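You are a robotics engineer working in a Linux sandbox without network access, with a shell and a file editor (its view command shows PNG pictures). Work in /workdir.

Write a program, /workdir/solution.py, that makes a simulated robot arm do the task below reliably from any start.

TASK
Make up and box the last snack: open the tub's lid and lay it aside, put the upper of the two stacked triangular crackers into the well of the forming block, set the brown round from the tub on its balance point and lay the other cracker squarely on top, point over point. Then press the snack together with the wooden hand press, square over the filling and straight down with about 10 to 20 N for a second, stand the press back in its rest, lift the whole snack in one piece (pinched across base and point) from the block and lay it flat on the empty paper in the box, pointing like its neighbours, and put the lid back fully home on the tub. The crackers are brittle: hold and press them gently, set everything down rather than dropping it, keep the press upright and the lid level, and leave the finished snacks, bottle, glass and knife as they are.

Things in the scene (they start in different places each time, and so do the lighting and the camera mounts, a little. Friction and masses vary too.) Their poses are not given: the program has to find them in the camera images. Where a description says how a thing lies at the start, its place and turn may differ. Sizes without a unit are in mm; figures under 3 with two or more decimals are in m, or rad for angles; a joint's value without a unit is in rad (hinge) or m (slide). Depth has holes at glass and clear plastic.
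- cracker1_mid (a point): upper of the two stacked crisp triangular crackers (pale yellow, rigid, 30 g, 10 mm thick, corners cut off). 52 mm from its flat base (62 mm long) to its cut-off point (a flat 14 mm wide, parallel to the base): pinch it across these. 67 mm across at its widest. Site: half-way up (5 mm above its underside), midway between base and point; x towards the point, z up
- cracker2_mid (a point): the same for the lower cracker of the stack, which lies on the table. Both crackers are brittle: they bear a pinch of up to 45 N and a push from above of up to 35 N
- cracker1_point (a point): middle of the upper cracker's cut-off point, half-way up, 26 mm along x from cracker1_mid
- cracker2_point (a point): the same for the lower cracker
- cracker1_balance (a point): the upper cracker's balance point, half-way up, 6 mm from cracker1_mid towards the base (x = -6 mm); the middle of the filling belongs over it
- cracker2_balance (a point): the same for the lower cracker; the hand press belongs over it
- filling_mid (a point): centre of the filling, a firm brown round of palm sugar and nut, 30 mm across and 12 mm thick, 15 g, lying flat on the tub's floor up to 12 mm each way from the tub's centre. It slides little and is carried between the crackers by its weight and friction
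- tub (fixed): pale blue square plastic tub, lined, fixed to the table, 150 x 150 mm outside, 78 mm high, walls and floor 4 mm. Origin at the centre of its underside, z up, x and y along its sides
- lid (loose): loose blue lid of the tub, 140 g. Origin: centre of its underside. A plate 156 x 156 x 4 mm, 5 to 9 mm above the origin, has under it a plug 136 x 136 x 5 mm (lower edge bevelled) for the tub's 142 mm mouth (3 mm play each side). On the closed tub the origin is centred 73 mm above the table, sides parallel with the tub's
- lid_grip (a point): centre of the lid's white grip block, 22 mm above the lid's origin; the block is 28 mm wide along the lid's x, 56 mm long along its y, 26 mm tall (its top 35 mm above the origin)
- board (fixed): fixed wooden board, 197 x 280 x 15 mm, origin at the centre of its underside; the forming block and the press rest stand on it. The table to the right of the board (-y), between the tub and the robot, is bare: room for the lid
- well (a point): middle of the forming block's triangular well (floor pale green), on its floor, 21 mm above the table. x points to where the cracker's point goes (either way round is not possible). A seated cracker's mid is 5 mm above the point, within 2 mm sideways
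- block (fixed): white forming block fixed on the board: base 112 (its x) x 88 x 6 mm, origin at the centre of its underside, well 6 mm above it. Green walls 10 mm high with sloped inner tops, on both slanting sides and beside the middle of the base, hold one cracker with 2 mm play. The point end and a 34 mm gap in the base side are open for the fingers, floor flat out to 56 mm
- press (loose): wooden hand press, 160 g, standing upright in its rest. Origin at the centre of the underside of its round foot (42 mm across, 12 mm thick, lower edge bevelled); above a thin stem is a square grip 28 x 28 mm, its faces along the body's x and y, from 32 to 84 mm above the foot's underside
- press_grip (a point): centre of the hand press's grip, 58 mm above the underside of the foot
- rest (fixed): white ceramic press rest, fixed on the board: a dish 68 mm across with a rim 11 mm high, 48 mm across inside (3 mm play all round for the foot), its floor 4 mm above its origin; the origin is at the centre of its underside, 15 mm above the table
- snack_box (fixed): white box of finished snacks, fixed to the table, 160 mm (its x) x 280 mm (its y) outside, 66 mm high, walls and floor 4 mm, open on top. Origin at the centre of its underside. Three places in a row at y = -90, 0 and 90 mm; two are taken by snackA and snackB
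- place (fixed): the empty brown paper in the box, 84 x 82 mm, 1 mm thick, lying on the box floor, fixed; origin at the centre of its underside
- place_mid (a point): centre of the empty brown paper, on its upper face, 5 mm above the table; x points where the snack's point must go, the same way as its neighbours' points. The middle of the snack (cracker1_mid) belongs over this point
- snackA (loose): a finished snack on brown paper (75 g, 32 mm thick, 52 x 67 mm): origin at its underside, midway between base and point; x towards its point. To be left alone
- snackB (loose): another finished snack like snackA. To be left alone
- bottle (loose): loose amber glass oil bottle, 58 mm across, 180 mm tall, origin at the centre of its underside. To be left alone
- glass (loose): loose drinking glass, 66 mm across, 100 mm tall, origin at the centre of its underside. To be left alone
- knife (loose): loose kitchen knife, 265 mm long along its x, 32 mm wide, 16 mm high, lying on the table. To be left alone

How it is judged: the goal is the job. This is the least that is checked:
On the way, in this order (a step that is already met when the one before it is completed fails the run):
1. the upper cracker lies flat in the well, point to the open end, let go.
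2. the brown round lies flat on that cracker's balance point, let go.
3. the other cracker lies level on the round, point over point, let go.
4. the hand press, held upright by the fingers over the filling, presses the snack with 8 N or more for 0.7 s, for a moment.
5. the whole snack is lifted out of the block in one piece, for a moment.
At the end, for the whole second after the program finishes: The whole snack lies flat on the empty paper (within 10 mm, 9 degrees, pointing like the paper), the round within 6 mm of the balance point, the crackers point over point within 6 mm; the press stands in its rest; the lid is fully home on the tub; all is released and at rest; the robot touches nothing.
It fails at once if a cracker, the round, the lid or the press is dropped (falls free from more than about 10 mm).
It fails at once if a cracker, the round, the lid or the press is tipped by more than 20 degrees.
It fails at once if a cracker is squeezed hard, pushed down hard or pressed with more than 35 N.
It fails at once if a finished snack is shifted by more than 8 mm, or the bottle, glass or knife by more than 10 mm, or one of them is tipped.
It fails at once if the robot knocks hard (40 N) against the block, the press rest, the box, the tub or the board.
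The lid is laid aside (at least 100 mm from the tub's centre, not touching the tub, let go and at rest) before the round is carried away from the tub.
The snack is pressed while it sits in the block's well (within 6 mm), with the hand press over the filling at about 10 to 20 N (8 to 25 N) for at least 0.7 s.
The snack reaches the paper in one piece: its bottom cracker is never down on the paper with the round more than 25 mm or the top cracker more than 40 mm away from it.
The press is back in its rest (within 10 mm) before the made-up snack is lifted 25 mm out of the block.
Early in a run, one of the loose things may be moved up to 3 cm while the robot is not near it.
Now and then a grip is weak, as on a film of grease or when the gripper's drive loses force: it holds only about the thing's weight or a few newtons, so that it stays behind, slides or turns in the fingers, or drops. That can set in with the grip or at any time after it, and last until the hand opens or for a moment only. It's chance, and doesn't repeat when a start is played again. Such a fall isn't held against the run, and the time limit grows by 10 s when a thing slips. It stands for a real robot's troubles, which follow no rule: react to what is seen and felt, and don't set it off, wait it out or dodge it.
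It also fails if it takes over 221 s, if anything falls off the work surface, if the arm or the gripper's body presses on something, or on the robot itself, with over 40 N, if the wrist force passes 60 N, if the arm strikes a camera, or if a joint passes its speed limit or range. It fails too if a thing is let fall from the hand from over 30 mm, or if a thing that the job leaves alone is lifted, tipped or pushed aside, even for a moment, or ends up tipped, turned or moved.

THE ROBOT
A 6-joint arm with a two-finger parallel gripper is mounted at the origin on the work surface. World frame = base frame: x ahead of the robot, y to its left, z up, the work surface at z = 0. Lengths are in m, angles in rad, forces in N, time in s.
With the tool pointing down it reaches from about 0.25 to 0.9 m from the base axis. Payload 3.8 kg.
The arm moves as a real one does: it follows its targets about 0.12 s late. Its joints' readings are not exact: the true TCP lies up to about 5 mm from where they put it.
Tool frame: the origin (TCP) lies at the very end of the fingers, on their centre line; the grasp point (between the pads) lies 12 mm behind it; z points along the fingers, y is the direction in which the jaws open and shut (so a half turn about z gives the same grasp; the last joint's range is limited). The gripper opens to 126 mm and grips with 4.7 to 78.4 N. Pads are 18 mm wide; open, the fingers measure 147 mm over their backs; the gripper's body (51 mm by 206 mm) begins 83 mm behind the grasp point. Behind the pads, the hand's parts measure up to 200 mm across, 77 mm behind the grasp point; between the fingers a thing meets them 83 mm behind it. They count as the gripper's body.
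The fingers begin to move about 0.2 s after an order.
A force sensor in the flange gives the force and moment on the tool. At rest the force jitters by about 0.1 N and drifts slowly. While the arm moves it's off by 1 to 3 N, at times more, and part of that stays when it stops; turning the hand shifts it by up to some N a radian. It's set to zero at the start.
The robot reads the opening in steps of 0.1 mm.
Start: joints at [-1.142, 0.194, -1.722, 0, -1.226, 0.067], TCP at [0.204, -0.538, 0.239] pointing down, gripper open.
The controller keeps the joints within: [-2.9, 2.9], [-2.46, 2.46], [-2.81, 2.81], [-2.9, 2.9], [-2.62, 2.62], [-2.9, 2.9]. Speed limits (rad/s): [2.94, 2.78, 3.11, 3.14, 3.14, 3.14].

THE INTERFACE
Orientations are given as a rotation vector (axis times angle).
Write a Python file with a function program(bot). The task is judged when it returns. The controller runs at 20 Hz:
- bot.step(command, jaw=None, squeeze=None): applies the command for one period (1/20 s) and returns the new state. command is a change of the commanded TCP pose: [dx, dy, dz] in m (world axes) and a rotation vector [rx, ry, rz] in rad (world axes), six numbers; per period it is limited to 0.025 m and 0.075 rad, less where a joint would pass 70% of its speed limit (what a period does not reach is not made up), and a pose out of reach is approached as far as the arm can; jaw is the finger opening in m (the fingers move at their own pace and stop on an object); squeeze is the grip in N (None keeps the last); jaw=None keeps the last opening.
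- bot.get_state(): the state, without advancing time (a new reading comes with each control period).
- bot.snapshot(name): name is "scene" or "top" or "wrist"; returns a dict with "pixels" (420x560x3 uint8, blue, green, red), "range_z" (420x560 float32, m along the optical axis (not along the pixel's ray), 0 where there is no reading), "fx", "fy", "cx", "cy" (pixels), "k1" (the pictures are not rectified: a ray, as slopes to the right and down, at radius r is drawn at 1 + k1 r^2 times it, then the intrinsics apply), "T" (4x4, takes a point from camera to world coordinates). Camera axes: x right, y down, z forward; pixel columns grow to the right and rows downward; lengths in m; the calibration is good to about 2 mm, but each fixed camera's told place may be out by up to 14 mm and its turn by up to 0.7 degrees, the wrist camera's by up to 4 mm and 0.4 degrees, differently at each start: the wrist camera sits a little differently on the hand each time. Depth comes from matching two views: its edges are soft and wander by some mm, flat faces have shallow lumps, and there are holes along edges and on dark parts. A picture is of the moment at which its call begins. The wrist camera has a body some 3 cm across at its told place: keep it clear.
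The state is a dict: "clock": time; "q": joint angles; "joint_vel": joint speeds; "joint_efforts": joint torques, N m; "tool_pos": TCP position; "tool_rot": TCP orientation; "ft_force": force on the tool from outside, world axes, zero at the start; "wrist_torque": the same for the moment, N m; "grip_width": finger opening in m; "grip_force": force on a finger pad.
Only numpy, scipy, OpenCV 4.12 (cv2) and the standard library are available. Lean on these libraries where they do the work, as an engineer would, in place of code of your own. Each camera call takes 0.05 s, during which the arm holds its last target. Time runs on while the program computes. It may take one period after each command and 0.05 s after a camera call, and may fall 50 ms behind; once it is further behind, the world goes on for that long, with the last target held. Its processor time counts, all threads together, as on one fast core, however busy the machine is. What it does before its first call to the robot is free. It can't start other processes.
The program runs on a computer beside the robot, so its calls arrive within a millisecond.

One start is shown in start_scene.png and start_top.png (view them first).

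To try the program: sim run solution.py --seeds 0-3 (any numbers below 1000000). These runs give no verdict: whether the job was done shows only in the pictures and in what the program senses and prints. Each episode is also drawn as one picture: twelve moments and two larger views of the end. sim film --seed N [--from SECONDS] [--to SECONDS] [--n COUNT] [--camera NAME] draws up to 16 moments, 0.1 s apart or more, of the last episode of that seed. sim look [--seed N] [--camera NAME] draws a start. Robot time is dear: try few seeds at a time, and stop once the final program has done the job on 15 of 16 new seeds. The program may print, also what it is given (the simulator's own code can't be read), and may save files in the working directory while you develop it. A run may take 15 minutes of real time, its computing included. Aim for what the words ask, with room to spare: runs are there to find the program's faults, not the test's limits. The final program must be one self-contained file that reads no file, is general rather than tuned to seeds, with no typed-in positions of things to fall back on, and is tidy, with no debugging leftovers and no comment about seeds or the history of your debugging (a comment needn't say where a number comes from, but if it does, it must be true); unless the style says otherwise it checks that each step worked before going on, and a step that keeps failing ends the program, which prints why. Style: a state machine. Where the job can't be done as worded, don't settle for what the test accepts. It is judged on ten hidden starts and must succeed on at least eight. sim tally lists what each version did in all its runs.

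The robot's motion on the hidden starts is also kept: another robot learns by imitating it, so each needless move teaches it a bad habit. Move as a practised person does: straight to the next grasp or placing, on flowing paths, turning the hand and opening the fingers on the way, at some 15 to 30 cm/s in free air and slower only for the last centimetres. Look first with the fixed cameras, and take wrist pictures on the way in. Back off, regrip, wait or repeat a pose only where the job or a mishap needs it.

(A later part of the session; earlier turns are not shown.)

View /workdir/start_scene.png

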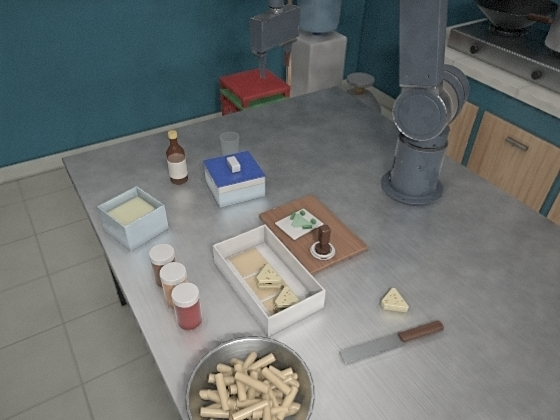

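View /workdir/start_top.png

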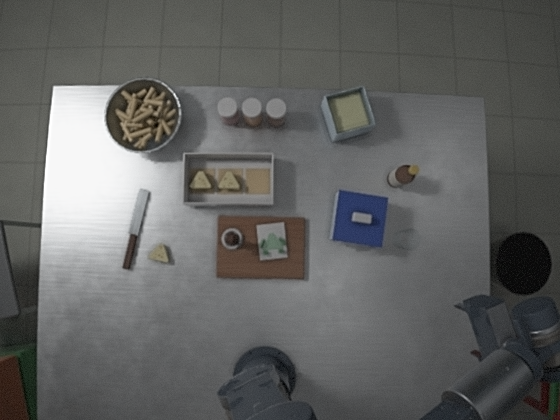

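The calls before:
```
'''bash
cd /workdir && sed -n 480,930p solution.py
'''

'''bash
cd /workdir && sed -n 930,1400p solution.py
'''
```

```text
        """Move all surveyed poses, in place, by the camera's error."""
        for poses in (self.lid, self.press, self.well, self.stack, self.paper, self.neighbours, self.obstacles):
            poses[..., :2] += offset
        self.table += offset

    @staticmethod
    def find_lid(view):
        mask = is_blue(view) & (abs(view.height - 0.082) < 0.012)
        plate = the_one(best_first(view.faces(PLATE, mask, whole=True)), "lid")
        grip = view.points(view.within(plate.pose, 0.05) & (view.height > plate.pose[2] + 0.015))
        spread = turn(grip[:, :2], -plate.pose[3]).std(axis=0)
        return plate.pose + (0, 0, 0, np.pi / 2 if spread[0] > spread[1] else 0)

    @staticmethod
    def find_board(view):
        wood = is_brown(view) & (abs(view.height - BOARD_TOP) < 0.007)
        blob = the_one(list(view.blobs(wood, 0.02, 0.07)), "board")
        hull = cv2.convexHull(cv2.findNonZero(blob.astype(np.uint8)))
        return cv2.fillConvexPoly(np.zeros(blob.shape, np.uint8), hull, 1).astype(bool)

    @staticmethod
    def find_press(view, board):
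        top = the_one(list(view.blobs(board & (view.height > 0.085), 2e-4, 2e-3)), "press")
        points = view.points(top)
        angle = cv2.minAreaRect((points[:, :2] / MM).astype(np.float32))[2]
        return np.r_[points[:, :2].mean(axis=0), np.median(points[:, 2]), np.radians(angle)]

    @staticmethod
    def find_well(view, board):
        """The block's base. Its green parts lie mostly towards the cracker's base side."""
        pale = board & (view.redness < np.median(view.redness[board]) / 2) & (view.height < 0.04)
        pose = the_one(best_first(view.faces(BLOCK, pale, whole=True)), "forming block").pose
        near = view.within(pose, 0.044)
        greenness = np.maximum(-view.redness[near] - 0.02, 0)
        if greenness @ turn(view.points(near)[:, :2] - pose[:2], -pose[3])[:, 0] > 0:
            pose[3] += np.pi
        return np.r_[pose[:2], WELL_FLOOR, pose[3]]

    @staticmethod
    def find_stack(view, board):
        """The upper cracker. From this far, only its yellow patch is sharp enough to tell point from corners."""
        mask = is_yellow(view) & (abs(view.height - 0.02) < 0.008) & ~board
        cracker = the_one(best_first(view.faces(TRIANGLE, mask, whole=True)), "stack of crackers")
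        centre = compose(cracker.pose, BALANCE)
        steps = np.arange(-50, 50, 2) * MM
        grid = centre[:3] + np.dstack(np.broadcast_arrays(steps, steps[:, None], 0.0))
        blue, _, red = view.read(view.pixels, grid).reshape(-1, 3).astype(float).T

        def pose_for(p):
            return compose(centre + (p[0] * MM, p[1] * MM, 0, p[2]), -BALANCE)

        def mismatch(p):
            pose = pose_for(p)
            patch = np.tanh(TRIANGLE.gaps(grid.reshape(-1, 3)[:, :2], pose[:2], pose[3]) / (4 * MM))
            return np.polyval(np.polyfit(patch, red - blue, 1), patch) - (red - blue)

        fits = [least_squares(mismatch, [0, 0, k * 2 * np.pi / 3], x_scale=[1, 1, 0.03], ftol=1e-3) for k in (-1, 0, 1)]
        return pose_for(min(fits, key=lambda fit: fit.cost).x)

    @staticmethod
    def find_paper(view):
        """The two finished snacks, and the place in their row that shows bare paper."""
        snacks = best_first(view.faces(TRIANGLE, is_yellow(view) & (abs(view.height - 0.037) < 0.008), whole=True))
        centres = [compose(snack.pose, BALANCE) for snack in snacks]    # the same whichever corner is the point
        pairs = [(a, b) for i, b in enumerate(centres) for a in centres[:i]
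                 if min(abs(apart(a, b) - n * PLACE_PITCH) for n in (1, 2)) < 0.015]
        a, b = the_one(pairs, "pair of finished snacks")
        row = (b - a)[:2]
        places = [(a + b) / 2] if apart(a, b) > 1.5 * PLACE_PITCH else [2 * a - b, 2 * b - a]
        tan = is_tan(view) & (abs(view.height - PAPER_TOP) < 0.008)
        place = max(places, key=lambda p: (tan & view.within(p, 0.035)).sum())
        yaw = np.arctan2(row[1], row[0]) + np.pi / 2
        if np.cos(3 * (a[3] - yaw)) + np.cos(3 * (b[3] - yaw)) < 0:
            yaw += np.pi
        return np.array([a, b]), compose(np.r_[place[:2], PAPER_TOP, yaw], -BALANCE)

    def find_obstacles(self, view):
        """Raised points, without the things to be moved, and the bare table's points, on a 1 cm grid."""
        height = view.height.copy()
        for pose, radius, rest in ((self.lid, 0.115, TUB_RIM), (self.press, 0.04, REST_RIM), (self.stack, 0.05, 0)):
            cut = view.within(pose, radius) & (height < pose[2] + 0.035)
            height[cut] = np.minimum(height[cut], rest)
        reach = view.within((0, 0), 1.0) & ~view.within((0, 0), 0.2)
        arm = ndimage.binary_dilation(height > 0.2, iterations=6)
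        raised = reach & ~arm & ndimage.binary_opening((height > 0.008), np.ones((2, 2)))
        points = np.c_[view.x[raised], view.y[raised], height[raised]]

        glass = ndimage.binary_opening(view.holes, np.ones((4, 4))) & ~arm
        glass = view.on_plane(*np.nonzero(glass), (0, 0, GLASS_TOP / 2))
        loose = thin_out(np.r_[np.c_[glass, np.full(len(glass), GLASS_TOP)], points[points[:, 2] > 0.14]])
        nudged = [loose + np.r_[turn((NUDGE, 0), a), 0] for a in np.arange(8) * np.pi / 4]
        table = thin_out(view.points(reach & (abs(height) < 0.008))[::2])[:, :2]
        return thin_out(np.concatenate([points, loose] + nudged)), table

    def parking_place(self, lid):
        """The nearest bare spot for the lid between the tub and the robot."""
        spots = self.table[(self.table[:, 0] < lid[0] - 0.1) & (np.hypot(*self.table.T) > 0.32)]
        spots = spots[np.argsort(np.hypot(*(spots - lid[:2]).T))][::3]
        obstacles, table = turn(self.obstacles[:, :2], -lid[3]), turn(self.table, -lid[3])
        half = 0.078 + 2 * CLEARANCE
        for spot in spots:
            centre = turn(spot, -lid[3])
            if (abs(obstacles - centre).max(axis=1).min() > half
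                    and (abs(table - centre).max(axis=1) < half).sum() > 0.85 * (2 * half / 0.01) ** 2):
                return np.r_[spot, 0.0, lid[3]]
        raise Mishap("there is no room for the lid")


def thin_out(points):
    """The highest point of each square centimetre."""
    points = points[np.argsort(-points[:, 2])]
    cells = np.round(points[:, :2] / 0.01).astype(int)
    return points[np.unique(cells[:, 0] * 10000 + cells[:, 1], return_index=True)[1]]


def hand_floor(points, hand, opening, load=None, hold=None):
    """Heights the TCP must keep at this place and yaw: for the fingers and load, and for the body and camera."""
    local = turn(points[:, :2] - hand[:2], -hand[3])
    near = np.hypot(*local.T) < 0.15
    local, height = local[near], points[near, 2] + CLEARANCE
    x, y = local.T
    low = height[(abs(x) < 0.012 + CLEARANCE) & (abs(y) < opening / 2 + 0.011 + CLEARANCE)].max(initial=CLEARANCE)
    if load is not None:
        under = load.outline.gaps(local, hold[:2], hold[3]) < load.flare + CLEARANCE
        low = max(low, height[under].max(initial=CLEARANCE) + load.thickness - hold[2])
    body = height[(abs(x) < 0.026 + CLEARANCE) & (abs(y) < 0.103 + CLEARANCE)].max(initial=0) - 0.089
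    camera = height[np.hypot(x - 0.078, y) < 0.04 + CLEARANCE].max(initial=0) - 0.16
    return low, max(body, camera)


def in_joint_range(xy, yaw):
    last_joint = np.arctan2(xy[1], xy[0]) + SHOULDER_OFFSET / np.hypot(xy[0], xy[1]) - yaw
    return abs(last_joint) < LAST_JOINT_RANGE


# ---------------------------------------------------------------- motion

@dataclass
class Stroke:
    """A straight move that speeds up and slows down smoothly. Overlapping strokes add up to a flowing path."""
    delta: np.ndarray
    start: float
    ramp: float
    cruise: float               # from the start until it begins to slow down

    @classmethod
    def at_speed(cls, delta, start, speed, acceleration=ACCELERATION):
        length = max(np.linalg.norm(delta[:3]), abs(delta[3]) * speed / TURN_SPEED)
        ramp = max(0.2, min(speed / acceleration, np.sqrt(length / acceleration)))
        return cls(delta, start, ramp, max(ramp, length / speed))

    @property
    def easing(self):
        return self.start + self.cruise

    @property
    def end(self):
        return self.easing + self.ramp

    def progress(self, time):
        def run_up(t):
            u = np.clip(t / self.ramp, 0, 1)
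            return self.ramp * (u ** 3 - u ** 4 / 2) + np.maximum(t - self.ramp, 0)

        return (run_up(time - self.start) - run_up(time - self.easing)) / self.cruise


class Arm:
    """Plays strokes on the robot, and watches the grip while a thing is held."""

    def __init__(self, bot):
        self.bot = bot
        self.state = bot.get_state()
        self.time = 0.0
        self.base = self.measure(near_yaw=self.state["q"][0] - self.state["q"][5])
        self.pose, self.sent = self.base.copy(), self.base.copy()
        self.trim = np.zeros(4)
        self.strokes = []
        self.jaw, self.squeeze, self.next_jaw = self.state["grip_width"], None, None
        self.held_width = None
        self.on_grip_regained = None
        self.forces = [0.0]

    def measure(self, near_yaw):
        frame = tool_frame(self.state)
        return np.r_[frame[:3, 3], near_yaw + wrap(np.arctan2(frame[1, 0], frame[0, 0]) - near_yaw)]

    def planned(self, time):
        return self.base + sum((np.multiply.outer(s.progress(time), s.delta) for s in self.strokes),
                               np.zeros(np.shape(time) + (4,)))

    @property
    def goal(self):
        return self.base + sum(s.delta for s in self.strokes)

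    @property
    def arrival(self):
        return max([s.end for s in self.strokes] + [self.time])

    @property
    def grip_is_weak(self):
        return self.held_width is not None and self.state["grip_force"] < 0.6 * self.squeeze

    def tick(self, precise=False):
        """One control period. If `precise`, lean against the sideways error that joint friction leaves."""
        self.time += PERIOD
        for stroke in [s for s in self.strokes if s.end < self.time - 3 * LAG]:
            self.base = self.base + stroke.delta
            self.strokes = [s for s in self.strokes if s is not stroke]
        if self.next_jaw and self.time >= self.next_jaw[0]:
            self.jaw, self.next_jaw = self.next_jaw[1], None
        was_weak = self.grip_is_weak
        step = self.planned(self.time) + self.trim - self.sent
        step /= max(1.0, np.linalg.norm(step[:3]) / 0.024, abs(step[3]) / 0.072)
        self.sent = self.sent + step
        self.state = self.bot.step([*step[:3], 0.0, 0.0, step[3]], jaw=self.jaw, squeeze=self.squeeze)
        self.pose = self.measure(near_yaw=self.pose[3])
        self.forces = self.forces[-8:] + [self.state["ft_force"][2]]

        if precise:
            error = (self.planned(self.time - LAG) - self.pose) * (1, 1, 0, 1)
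            self.trim += 0.4 * (np.clip(0.7 * error, -2 * MM, 2 * MM) - self.trim)
        elif self.strokes:
            self.trim *= 0.9
        if self.held_width is not None and abs(self.state["grip_width"] - self.held_width) > 3 * MM:
            raise Slip("it has come out of the grip")
        if was_weak and not self.grip_is_weak and self.on_grip_regained:
            self.on_grip_regained()

    def run_until(self, time, precise=False):
        while self.time < time - 1e-6:
            self.tick(precise)

    def look(self, camera):
        """A wrist picture and the hand's pose when it was taken."""
        self.state = self.bot.get_state()
        self.pose = self.measure(near_yaw=self.pose[3])
        return wrist_view(camera, self.state), self.pose

    def push_up(self):
        """Upward force on the hand beyond what it felt a moment ago."""
        return self.forces[-1] - np.median(self.forces[:-2] or self.forces)

    def move_z(self, z, speed, acceleration=ACCELERATION):
        """Go on to height z, taking over from the vertical move before it as that slows down."""
        start = max([s.easing for s in self.strokes if s.delta[2]] + [self.time])
        stroke = Stroke.at_speed(UP * (z - self.goal[2]), start, speed, acceleration)
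        self.strokes.append(stroke)
        return stroke

    def travel(self, goal, floor):
        """Rise, cross and come down to the goal, overlapping the three as far as the floor allows.

        `floor` holds the lowest safe heights at even steps along the way.
        """
        start = self.goal
        distance = apart(start, goal)
        top = max(start[2], goal[2], floor.max() + min(0.015, 0.1 * distance))
        rise = self.move_z(top, VERTICAL_SPEED) if top > start[2] + 1e-4 else None
        across = Stroke.at_speed((goal - start) * (1, 1, 0, 1), self.time, TRAVEL_SPEED)
        down = Stroke.at_speed(UP * (goal[2] - self.goal[2]), rise.easing if rise else self.time, VERTICAL_SPEED)
        length = distance + 0.05 * abs(across.delta[3])

        def too_low(descent):
            times = np.arange(across.start, across.end, PERIOD)
            share = across.progress(times)
            z = self.planned(times)[:, 2] + descent * down.progress(times)
            moving = np.minimum(share, 1 - share) * length > 1.5 * MM
            return (moving & (z < np.interp(share, np.linspace(0, 1, len(floor)), floor) - 1e-4)).any()

        while too_low(0.0) and across.start < self.arrival:
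            across.start += PERIOD
        down.start = max(down.start, across.end - down.cruise)      # still under way as the crossing ends
        while too_low(down.delta[2]) and down.start < across.end:
            down.start += PERIOD
        self.strokes += [across, down]
        return across

    def shift(self, goal):
        """A small sideways correction, blended into the move under way."""
        stroke = Stroke.at_speed((goal - self.goal) * (1, 1, 0, 1), self.time, TRAVEL_SPEED / 2, ACCELERATION / 2)
        self.strokes.append(stroke)
        return stroke

    def brake(self):
        """Give up the planned path: stop sinking at once, and otherwise slow down smoothly."""
        here, before = self.planned(np.array([self.time, self.time - PERIOD]))
        ramp = 0.25
        run_out = (here - before) / PERIOD * ramp
        if run_out[2] < 0:
            here[2], run_out[2] = max(here[2], self.pose[2]), 0.0
        self.strokes = [Stroke(run_out, self.time - ramp, ramp, ramp)]
        self.base, self.next_jaw = here - run_out / 2, None

    def settle(self):
        self.run_until(self.arrival + LAG)

    def halt(self, back_off=0.0):
        """Stop at once, with the target raised by `back_off`."""
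        self.base, self.strokes = self.planned(self.time) + UP * back_off, []


# ---------------------------------------------------------------- the job

class Job:
    """The state machine. Each state is a method that returns the next state or raises a Mishap."""

    def __init__(self, bot):
        self.arm = Arm(bot)
        self.top, self.wrist = Camera(bot, "top"), Camera(bot, "wrist")
        self.lid = Thing("lid", PLATE, is_blue, thickness=0.009, width=0.028, sink=-0.004, squeeze=30.0, knob=0.026)
        self.bottom = Thing("upper cracker", TRIANGLE, is_yellow, thickness=0.010, width=0.052, sink=0.0075,
                            squeeze=11.0)
        self.cover = replace(self.bottom, name="other cracker")
        self.snack = replace(self.bottom, name="snack", thickness=0.032, sink=0.0295, squeeze=16.0)
        self.round = Thing("round", DISC, is_brown, thickness=0.012, width=0.030, sink=0.0095, squeeze=10.0,
                           grip_period=np.pi / 12)
        self.press = Thing("press", GRIP, is_brown, thickness=0.084, width=0.028, sink=0.037, squeeze=45.0,
                           grip_period=np.pi / 2, flare=0.007)
        # Seats: where the undersides of the things belong.
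        self.layout = self.tub = self.parking = self.stack = self.well = self.rest = self.paper = None
        self.held = self.hold = None    # the thing in the hand, and its pose relative to the hand
        self.hold_tilt = 0.0
        self.pressed = False

    def run(self):
        take_again = {
            self.park_lid: self.take_lid, self.seat_bottom: self.take_bottom, self.set_round: self.take_round,
            self.lay_cover: self.take_cover, self.press_snack: self.take_press, self.stand_press: self.take_press,
            self.box_snack: self.take_snack, self.close_tub: self.fetch_lid}
        failures = Counter()
        state = self.survey
        while state is not None:
            try:
                state = state()
            except Mishap as mishap:
                print(f"{self.arm.state['clock']:.1f} s, {state.__name__}: {mishap}")
                self.come_to_rest(mishap)
                failures[state] += 1
                if failures[state] >= TRIES:
                    print(f"Stopped: {state.__name__} failed {TRIES} times, last because {mishap}.")
                    return
                if isinstance(mishap, Broken):
                    state = self.start_snack_anew
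                elif self.held is None:
                    state = take_again.get(state, state)
        print(f"Done after {self.arm.state['clock']:.1f} s.")

    def come_to_rest(self, mishap):
        """Stop the arm. If the thing has left the hand, note where that happened and open the fingers."""
        self.arm.brake()
        self.arm.on_grip_regained = None
        if not isinstance(mishap, Slip):
            with suppress(Slip):
                self.arm.settle()
                return
        self.held.pose, self.held.astray = compose(self.arm.pose, self.hold), True
        self.let_go()
        self.arm.settle()

    # ------------------------------------------------------------ states

    def survey(self):
        self.layout = layout = Layout(levelled_view(self.top))
        calibrate_wrist(self.wrist, self.arm.bot.get_state())
        self.arm = Arm(self.arm.bot)    # start from where the arm has settled meanwhile
        self.lid.pose, self.press.pose, self.bottom.pose = layout.lid, layout.press, layout.stack
        self.well, self.paper = layout.well, layout.paper
        self.parking = layout.parking_place(layout.lid)
        return self.take_lid

    def take_lid(self):
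        def note_tub():
            if self.tub is None:
                self.tub = self.lid.pose - UP * self.lid.thickness
                camera_error = (self.tub - self.layout.lid)[:2]
                self.layout.shift(camera_error)
                self.parking[:3] += np.r_[camera_error, self.tub[2] - LID_SEAT]

        self.take(self.lid, self.parking, on_sight=note_tub)
        return self.park_lid

    def park_lid(self):
        self.put(self.parking, slow_from=5 * MM)
        self.check_placed(self.lid, self.parking, 20 * MM, height_error=8 * MM)
        return self.take_bottom

    def take_bottom(self):
        def note_lower_cracker():
            if self.stack is None:
                self.cover.pose = self.bottom.pose - UP * self.bottom.thickness
                self.stack = self.cover.pose - UP * self.cover.thickness

        self.take(self.bottom, self.well, on_sight=note_lower_cracker)
        return self.seat_bottom

    def seat_bottom(self):
        self.well = self.put(self.well, slow_from=12 * MM, sight_seat=self.sight_well)
        self.check_placed(self.bottom, self.well, 3 * MM, yaw_error=0.1)
        return self.take_round

    def take_round(self):
        if self.round.pose is None:
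            floor = self.tub[2] - LID_SEAT + TUB_FLOOR
            self.round.pose = np.r_[self.tub[:2], floor + self.round.thickness, 0.0]
        self.take(self.round, self.well)
        return self.set_round

    def set_round(self):
        balance_point = compose(self.bottom.pose, BALANCE)
        self.put(balance_point, slow_from=3 * MM)
        self.check_placed(self.round, balance_point, 4 * MM)
        return self.take_cover

    def take_cover(self):
        self.take(self.cover, self.well)
        return self.lay_cover

    def lay_cover(self):
        seat = np.r_[self.bottom.pose[:2], self.round.pose[2], self.bottom.pose[3]]
        self.put(seat, slow_from=3 * MM)
        self.check_placed(self.cover, seat, 3 * MM, yaw_error=0.08)
        self.snack.pose, self.bottom.pose, self.round.pose, self.cover.pose = self.cover.pose, None, None, None
        return self.take_press

    def take_press(self):
        def note_rest():
            if self.rest is None:
                self.rest = self.press.pose - UP * self.press.thickness

        self.take(self.press, self.well, on_sight=note_rest)
        return self.stand_press if self.pressed else self.press_snack

    def press_snack(self):
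        _, free_force = self.lower(compose(self.snack.pose, BALANCE), slow_from=3 * MM)
        self.bear_down(free_force)
        self.pressed = True
        self.lift()
        return self.stand_press

    def stand_press(self):
        self.put(self.rest, slow_from=9 * MM)
        self.check_placed(self.press, self.rest, 5 * MM, tilt=0.12)
        return self.take_snack

    def take_snack(self):
        self.take(self.snack, self.paper)
        return self.box_snack

    def box_snack(self):
        self.paper = self.put(self.paper, slow_from=3 * MM, sight_seat=self.sight_paper)
```

```text
        self.paper = self.put(self.paper, slow_from=3 * MM, sight_seat=self.sight_paper)
        self.check_placed(self.snack, self.paper, 6 * MM, yaw_error=0.1)
        return self.fetch_lid

    def start_snack_anew(self):
        """The lower layers have fallen out of the grip: lay the top cracker back and gather the parts."""
        if self.held is self.snack:
            self.held = self.cover
        if self.held is None:
            self.cover.pose, self.cover.astray = self.snack.pose, True
        else:
            self.put(self.stack, slow_from=3 * MM)
            self.check_placed(self.cover, self.stack, 20 * MM)
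        for part in (self.bottom, self.round):
            part.pose, part.astray = (self.well + self.paper) / 2, True
        self.snack.pose, self.snack.astray, self.pressed = None, False, False
        return self.take_bottom

    def fetch_lid(self):
        self.take(self.lid, self.tub)
        return self.close_tub

    def close_tub(self):
        self.put(self.tub, slow_from=7 * MM)
        self.check_placed(self.lid, self.tub, 5 * MM, height_error=2 * MM, tilt=0.025)
        return self.withdraw

    def withdraw(self):
        self.arm.run_until(self.arm.move_z(self.arm.goal[2] + 0.07, VERTICAL_SPEED).end + LAG)

    # ------------------------------------------------------------ seeing

    @staticmethod
    def sight(view, outline, colour, guess):
        """The exact pose of a fixed face that lies near the guess and may be partly hidden, or None."""
        view = view.around(guess, outline.radius + 25 * MM)
        mask = colour(view) & (abs(view.height - guess[2]) < 7 * MM) & view.within(guess, outline.radius + 25 * MM)
        faces = [face for face in view.faces(outline, mask, guess, whole=True) if apart(face.pose, guess) < 30 * MM]
        return best_first(faces)[0].pose if faces else None

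    def sight_well(self, view, guess):
        return self.sight(view, BLOCK, is_pale, guess)

    def sight_paper(self, view, guess):
        """At an end of the row the box's end wall may hide the paper's edge, so its rim stands in for that."""
        paper = self.sight(view, PAPER, is_tan, guess)
        if paper is None:
            return None
        rim = view.points((abs(view.height - float(paper[2] - PAPER_TOP + BOX_RIM)) < 2.5 * MM) & ~view.hand)
        x, y = turn(rim[:, :2] - paper[:2], -paper[3]).T
        towards_camera = np.sign(turn(view.origin[:2] - paper[:2], -paper[3])[1])
        errors = y[abs(x) < 0.06] - towards_camera * END_WALL
        errors = errors[abs(errors) < 0.02]
        if len(errors) > 300:
            paper = compose(paper, np.array([0.0, np.median(errors), 0.0, 0.0]))
        return paper

    def find(self, view, thing, expected, reach, heights):
        """The face of a loose thing nearest to where it is expected, or None."""
        view = view.around(expected, thing.outline.radius + reach)
        likely = thing.colour(view) & view.within(expected, thing.outline.radius + reach)
        mask = (likely | view.within(expected, 10 * MM)) & (view.height > heights[0]) & (view.height < heights[1])
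        faces = view.faces(thing.outline, mask, expected) if reach < 15 * MM else []
        faces = faces or view.faces(thing.outline, mask)
        if not faces:
            return None
        face = min(faces, key=lambda f: apart(f.pose, expected))
        face.pose[3] = expected[3] + wrap(face.pose[3] - expected[3], thing.outline.period)
        if thing is self.round:
            face.pose[3] = expected[3]
        return face

    @staticmethod
    def has_lower_layer(view, top):
        """Does the side of a second cracker show where it belongs under a snack's top?"""
        depth = float(top[2]) - view.height
        side = view.points(is_yellow(view) & (depth > 23 * MM) & (depth < 29 * MM) & ~view.hand)
        return (abs(TRIANGLE.gaps(side[:, :2], top[:2], top[3])) < 4 * MM).sum() > 30

    def find_held(self, view, hand):
        """Measure how the thing sits in the hand. Returns how far it has slid down since last measured."""
        thing, expected = self.held, compose(hand, self.hold)
        heights = hand[2] - thing.knob - 6 * MM, expected[2] + 12 * MM
        face = self.find(view, thing, expected, 10 * MM, heights)
        if face is None:
            return 0.0
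        self.hold, self.hold_tilt = relative(face.pose, hand), face.tilt
        if thing is self.round:
            self.hold[1] = 0.0      # the pads centre it, and hide the edges that would show this
        if thing is self.snack and not self.has_lower_layer(view, face.pose):
            raise Broken("the snack's lower cracker is not in the hand")
        return expected[2] - face.pose[2]

    def check_hold(self):
        if self.find_held(*self.arm.look(self.wrist)) > 3 * MM:
            raise WeakGrip(f"the {self.held.name} has slid in the fingers")

    def check_placed(self, thing, seat, distance, yaw_error=np.inf, height_error=3 * MM, tilt=0.07):
        """Look between the opened fingers: does the thing lie level on its seat?"""
        view, _ = self.arm.look(self.wrist)
        face = self.find(view, thing, thing.pose, 10 * MM, thing.pose[2] + np.array([-7, 10]) * MM)
        if face is None:
            thing.astray = True
            raise Mishap(f"the {thing.name} is not where it was set down")
        thing.pose = face.pose
        off, high = apart(face.pose, seat), face.pose[2] - thing.thickness - seat[2]
        turned = abs(wrap(face.pose[3] - seat[3], thing.outline.period))
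        if off > distance or abs(high) > height_error or turned > yaw_error or face.tilt > tilt:
            raise Mishap(f"the {thing.name} lies {off / MM:.1f} mm off, {high / MM:.1f} mm high, "
                         f"turned {np.degrees(turned):.0f} and tilted {np.degrees(face.tilt):.0f} degrees")

    # ------------------------------------------------------------ moving

    def obstacles(self):
        """The surveyed points, and the loose things where they now lie."""
        parts = [self.layout.obstacles]
        for thing in (self.lid, self.bottom, self.round, self.cover, self.press, self.snack):
            if thing is not self.held and thing.pose is not None and not thing.astray:
                face = np.concatenate([thing.outline.rim[::3] * scale for scale in (1.0, 0.6, 0.2)])
                height = thing.pose[2] + thing.knob * (np.hypot(*face.T) < 0.035)
                parts.append(np.c_[thing.pose[:2] + turn(face, thing.pose[3]), height])
        return np.concatenate(parts)

    def travel(self, goal, opening):
        """Set off for a point over the goal, at its height or as much higher as is safe."""
        start, points = self.arm.goal, self.obstacles()
        shares = np.linspace(0, 1, 3 + int(max(apart(start, goal) / 0.02, abs(goal[3] - start[3]) / 0.15)))
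        floor = [max(hand_floor(points, start + (goal - start) * s, opening, self.held, self.hold)) for s in shares]
        floor = ndimage.maximum_filter1d(floor, 3)
        hover = np.r_[goal[:2], max(goal[2], floor[-1]), goal[3]]
        funnel = hover[2] + np.minimum(0.5 * (1 - shares) * apart(start, goal), 0.02)
        across = self.arm.travel(hover, np.maximum(floor, np.where(shares > 0.5, funnel, 0)))
        if self.held is None:
            self.arm.next_jaw = (across.start, opening)

    def home_in(self, goal, aim, gap, opening):
        """Come in over the goal, `gap` above it, and correct it from a wrist picture taken on the way."""
        arm = self.arm
        for _ in range(4):
            self.travel(goal + UP * gap, opening)
            deadline = arm.arrival + LAG
            while arm.time < deadline:
                rest = abs(arm.goal - arm.pose)
                if np.hypot(*rest[:2]) < 0.02 and rest[2] < 0.06 and rest[3] < 0.15:
                    break
                arm.tick()
            view, hand = arm.look(self.wrist)
            goal = aim(view, hand)
            error = apart(goal, arm.goal) + 0.03 * abs(goal[3] - arm.goal[3])
            if error < 20 * MM and goal[2] + gap < arm.goal[2] + 5 * MM:
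                correction = arm.shift(goal)
                if error > 6 * MM:
                    arm.run_until(correction.easing)
                return goal, view
        raise Mishap("the pictures do not agree on where to go")

    def grasp_yaw(self, thing, destination):
        """The hand's yaw for taking a thing: in the last joint's range, the body clear, and the least turning."""
        first = wrap(thing.pose[3] + np.pi / 2, thing.grip_period)
        if thing is self.round:
            first = wrap(self.arm.goal[3], thing.grip_period)
        count = int(2 * np.pi / thing.grip_period)
        points, options = self.obstacles(), []
        for yaw in first + thing.grip_period * np.arange(-count, count + 1):
            if in_joint_range(thing.pose, yaw):
                onward = self.placing_yaw(thing, thing.pose[3] - yaw, yaw, destination)
                body_floor = hand_floor(points, np.r_[thing.pose[:3], yaw], 0.0)[1]
                crowding = max(0.0, body_floor - (thing.pose[2] - thing.sink))
                options.append((abs(yaw - self.arm.goal[3]) + abs(onward - yaw) + 200 * crowding, yaw))
        return min(options)[1]

    def placing_yaw(self, thing, held_yaw, hand_yaw, seat):
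        """The hand's yaw for setting a thing on a seat, nearest to the yaw it has."""
        if thing in (self.round, self.press):
            yaws = hand_yaw + np.arange(-12, 13) * np.pi / 12
        else:
            period = np.pi if thing is self.lid else 2 * np.pi
            yaws = wrap(seat[3] - held_yaw, period) + period * np.arange(-2, 3)
        return min(yaws, key=lambda yaw: abs(yaw - hand_yaw) + 100 * (not in_joint_range(seat, yaw)))

    # ------------------------------------------------------------ taking

    def take(self, thing, destination, on_sight=None):
        """Go to a thing, close on it and begin to lift it."""
        arm = self.arm
        if thing.astray:
            self.search(thing)
        opening = thing.width + 2 * FINGER_GAP

        def grasp():
            return np.r_[thing.pose[:2], thing.pose[2] - thing.sink, self.grasp_yaw(thing, destination)]

        def aim(view, _):
            face = self.find(view, thing, thing.pose, NUDGE + 0.02, thing.pose[2] + np.array([-7, 10]) * MM)
            if face is None:
                thing.astray = True
                raise Mishap(f"the {thing.name} is not where it was")
            thing.pose = face.pose
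            return grasp()

        goal = grasp()
        if apart(goal, arm.goal) < 4 * MM and abs(goal[3] - arm.goal[3]) < 0.1 and arm.goal[2] < goal[2] + 0.02:
            arm.shift(goal)     # the open fingers are still round it
        else:
            goal, view = self.home_in(goal, aim, thing.sink + thing.knob + CLEARANCE, opening)
            goal[2] = self.finger_height(view, thing, goal, opening)
        self.reach_down(goal[2], thing)

        arm.jaw, arm.squeeze, arm.next_jaw = thing.width - 0.012, thing.squeeze, None
        arm.run_until(arm.time + 0.15, precise=True)
        face = self.find(arm.look(self.wrist)[0], thing, thing.pose, 6 * MM, thing.pose[2] + np.array([-7, 7]) * MM)
        if face is not None:
            thing.pose = face.pose
        if on_sight:
            on_sight()
        self.await_grip(thing)
        self.lift()

    def reach_down(self, z, thing):
        """Lower the open fingers round the thing, until just before they arrive."""
        arm = self.arm
        if arm.goal[2] > z + 0.05:
            arm.move_z(z + 0.025, VERTICAL_SPEED)
        if arm.goal[2] > z + 5 * MM:
            arm.move_z(z + 5 * MM, 0.07, ACCELERATION / 3)
        last = arm.move_z(z, 0.02)
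        while arm.time < last.end - PERIOD:
            arm.tick(precise=True)
            if arm.push_up() > KNOCK_FORCE:
                self.back_off(0.025)
                raise Mishap(f"a finger met something beside the {thing.name}")

    def back_off(self, height):
        """Get off something that was met too early."""
        arm = self.arm
        arm.halt(back_off=max(0.0, arm.pose[2] - arm.planned(arm.time)[2]) + 4 * MM)
        arm.run_until(arm.move_z(arm.goal[2] + height, VERTICAL_SPEED).end)

    def finger_height(self, view, thing, goal, opening):
        """The height for the fingertips: as planned, or just above what lies beside the thing."""
        clear_of_hand = cv2.dilate(view.hand.astype(np.uint8), np.ones((13, 13), np.uint8)) == 0
        points = view.points(view.within(goal, opening) & clear_of_hand & ~view.holes)
        x, y = abs(turn(points[:, :2] - goal[:2], -goal[3])).T
        under = np.sort(points[(x < 10 * MM) & (abs(y - opening / 2 - 4 * MM) < 6 * MM), 2])
        z = max(goal[2], under[-40] + 1 * MM) if len(under) >= 40 else goal[2]
        if thing is self.snack and z > goal[2] + 5 * MM:
            raise Broken("there is no whole snack to take")
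        if z > thing.pose[2] + thing.knob - 3 * MM:
            raise Mishap(f"there is no room for the fingers beside the {thing.name}")
        return z

    def await_grip(self, thing):
        """Wait for the fingers to stop, and check that they have the thing's width between them."""
        arm = self.arm
        deadline, steady = arm.time + 1.0, 0
        while steady < 2 and arm.time < deadline:
            before = arm.state["grip_width"]
            arm.tick()
            closed = abs(arm.state["grip_width"] - before) < 0.3 * MM and before < thing.width + 0.012
            steady = steady + 1 if closed else 0
        width = arm.state["grip_width"]
        if abs(width - thing.width) > 3 * MM:
            self.open_fingers(max(width, thing.width))
            self.back_off(0.025)
            raise Mishap(f"the fingers closed to {width / MM:.1f} mm on the {thing.name}")
        self.held, self.hold, arm.held_width = thing, relative(thing.pose, arm.pose), width
        self.hold[1] = self.hold_tilt = 0.0

    def lift(self):
        """Start upwards, and feel and see that the thing comes along. If not, set it back and let go."""
        arm, thing = self.arm, self.held
        rested = compose(arm.pose, self.hold)
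        arm.on_grip_regained = None
        try:
            rise = arm.move_z(arm.goal[2] + 0.04, 0.1)
            while arm.time < rise.easing - 1.5 * PERIOD and not arm.grip_is_weak:
                arm.tick()
            if arm.grip_is_weak:
                raise WeakGrip(f"the grip on the {thing.name} is weak")
            self.check_hold()
        except Mishap as mishap:
            self.set_back(rested)
            raise Mishap(str(mishap)) from mishap

    def set_back(self, rested):
        """Undo a failed lift: leave the thing where it rested, with the fingers open."""
        arm, thing = self.arm, self.held
        arm.brake()
        with suppress(Slip):
            arm.settle()
            with suppress(Broken):
                self.find_held(*arm.look(self.wrist))
            if compose(arm.pose, self.hold)[2] > rested[2] + 1.5 * MM:
                self.touch_down(rested[2] - self.hold[2], slow_from=0.0)
                arm.halt(back_off=1.5 * MM)
        arm.brake()
        self.let_go()
        face = self.find(arm.look(self.wrist)[0], thing, rested, 10 * MM, rested[2] + np.array([-7, 10]) * MM)
        thing.pose, thing.astray = (rested, True) if face is None else (face.pose, False)

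    def search(self, thing):
        """Look for a thing that has fallen or been moved: from where the hand is, then from higher up."""
        arm = self.arm
        for height in (None, 0.16, 0.28):
            if height:
                self.travel(np.r_[thing.pose[:2], height, arm.goal[3]], thing.width + 2 * FINGER_GAP)
            arm.settle()
            view, _ = arm.look(self.wrist)
            near = thing.colour(view) & view.within(thing.pose, 0.35)
            faces = [face for z in np.arange(thing.thickness, thing.thickness + 0.09, 0.008)
                     for face in view.faces(thing.outline, near & (abs(view.height - z) < 9 * MM))
                     if not self.is_something_else(face.pose, thing)]
            if faces:
                nearest = min(faces, key=lambda face: apart(face.pose, thing.pose))
                pose = best_first(face for face in faces if apart(face.pose, nearest.pose) < 15 * MM)[0].pose
                pose[3] = thing.pose[3] + wrap(pose[3] - thing.pose[3], thing.outline.period)
                thing.pose, thing.astray = pose, False
                return
        kind = Broken if thing is self.snack else Mishap
        raise kind(f"the {thing.name} is nowhere to be seen lying flat")

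    def is_something_else(self, pose, thing):
        """Is this face, which looks like the thing's, part of something whose place is known?"""
        if thing is self.round:
            return apart(pose, self.press.pose) < 25 * MM
        crackers = [compose(other.pose, BALANCE) for other in (self.bottom, self.cover)
                    if other is not thing and other.pose is not None and not other.astray]
        return any(apart(compose(pose, BALANCE), other) < 15 * MM and abs(pose[2] - other[2]) < 6 * MM
                   for other in crackers + list(self.layout.neighbours))

    # ------------------------------------------------------------ setting down

    def put(self, seat, slow_from, sight_seat=None):
        """Carry the held thing to its seat, set it down and let go. Returns the seat as last seen."""
        thing = self.held
        seat, _ = self.lower(seat, slow_from, sight_seat)
        self.arm.halt(back_off=1.5 * MM)
        thing.pose = compose(self.arm.pose, self.hold)
        self.let_go()
        return seat

    def lower(self, seat, slow_from, sight_seat=None):
        """Bring the held thing's underside down on the seat, slowly from `slow_from` above it.

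        Returns the seat as last seen, and the force felt just before the thing touched it.
        """
        arm, thing = self.arm, self.held
        sighted = False

        def hand_goal():
            yaw = self.placing_yaw(thing, self.hold[3], arm.goal[3], seat)
            droop = thing.outline.radius * np.sin(self.hold_tilt) if self.hold_tilt > 0.06 else 0.0
            return np.r_[seat[:2] - turn(self.hold[:2], yaw), seat[2] + thing.thickness + droop - self.hold[2], yaw]

        def aim(view, hand):
            nonlocal seat, sighted
            self.find_held(view, hand)
            if sight_seat:
                seen = sight_seat(view, seat)
                if seen is not None and (not sighted or apart(seen, seat) < 4 * MM):    # later pictures only refine
                    seat, sighted = seen, True
                if not sighted:
                    raise Mishap(f"the place for the {thing.name} is not to be seen")
            return hand_goal()

        arm.on_grip_regained = self.check_hold
        goal, _ = self.home_in(hand_goal(), aim, slow_from + 0.022, thing.width)
        if arm.goal[2] > goal[2] + slow_from + 0.05:
            arm.move_z(goal[2] + slow_from + 0.025, VERTICAL_SPEED)
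        near = arm.move_z(goal[2] + slow_from + 5 * MM, 0.07, ACCELERATION / 3)
        arm.move_z(goal[2] + slow_from, 0.018)
        arm.run_until(near.end - 2 * PERIOD, precise=True)
        arm.on_grip_regained = None
        goal = aim(*arm.look(self.wrist))
        if goal[2] > arm.goal[2] - 1 * MM:
            arm.brake()
        arm.shift(goal)

        free_force = self.touch_down(goal[2], slow_from)
        high = arm.pose[2] - goal[2]
        if high > 3 * MM:
            self.back_off(slow_from + 0.02)
            raise Mishap(f"the {thing.name} touched {high / MM:.0f} mm above its seat")
        return seat, free_force

    def touch_down(self, z, slow_from):
        """Go down, ever slower, until the load touches, which is expected with the hand at z.

        The last millimetre waits for the arm to catch up, as a joint that breaks free would make it jump.
        Returns the force felt just before the touch.
        """
        arm = self.arm
        creep_at = arm.time
        for height, speed in ((slow_from + 8 * MM, 0.07), (3.2 * MM, 0.018), (1.0 * MM, 0.008)):
            if arm.goal[2] > z + height:
                creep_at = arm.move_z(z + height, speed, ACCELERATION / 3).easing
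        creeping, deadline = False, creep_at + 3.5
        while arm.time < deadline and arm.pose[2] > z - (0 if arm.grip_is_weak else 1.1 * MM):
            if not creeping and arm.time >= creep_at and (arm.pose[2] < z + 3.5 * MM or arm.time > creep_at + 1.5):
                creeping = True
                arm.move_z(z - 6 * MM, 0.0035)
            arm.tick(precise=True)
            if arm.push_up() > (TOUCH_FORCE if arm.pose[2] < z + 3 * MM else KNOCK_FORCE):
                break
        arm.halt()
        return arm.forces[-1] - arm.push_up()

    def bear_down(self, free_force):
        """Press for a second. If the press slides in the fingers instead, leave it standing on the snack."""
        arm = self.arm
        least, enough, most = PRESS_FORCES
        start, held_for, deadline = arm.pose[2], 0.0, arm.time + 6.0
        pushing = True
        while held_for < PRESS_TIME:
            force = arm.forces[-1] - free_force
            pushing = force < (enough if pushing else least)
            if pushing:
                arm.base[2] -= 0.15 * MM
            elif force > most:
                arm.base[2] += 0.3 * MM
            else:
                arm.base[2] = arm.pose[2]       # with the target where the arm is, joint friction holds the force
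            held_for = held_for + PERIOD if least < force < most else 0.0
            arm.tick()
            if arm.pose[2] < start - 2 * MM or arm.grip_is_weak or arm.time > deadline:
                self.press.pose = compose(np.r_[arm.pose[:2], start, arm.pose[3]], self.hold)
                self.press.pose[2] = self.snack.pose[2] + self.press.thickness
                self.let_go()
                raise Mishap("the press does not hold the force")

    def let_go(self):
        width, self.held = self.held.width, None
        self.open_fingers(width)

    def open_fingers(self, width):
        arm = self.arm
        arm.held_width = arm.next_jaw = arm.on_grip_regained = None
        arm.jaw = width + 0.016
        deadline = arm.time + 1.0
        while arm.state["grip_width"] < arm.jaw - 6 * MM and arm.time < deadline:
            arm.tick()


def program(bot):
    cv2.setNumThreads(1)
    Job(bot).run()
```

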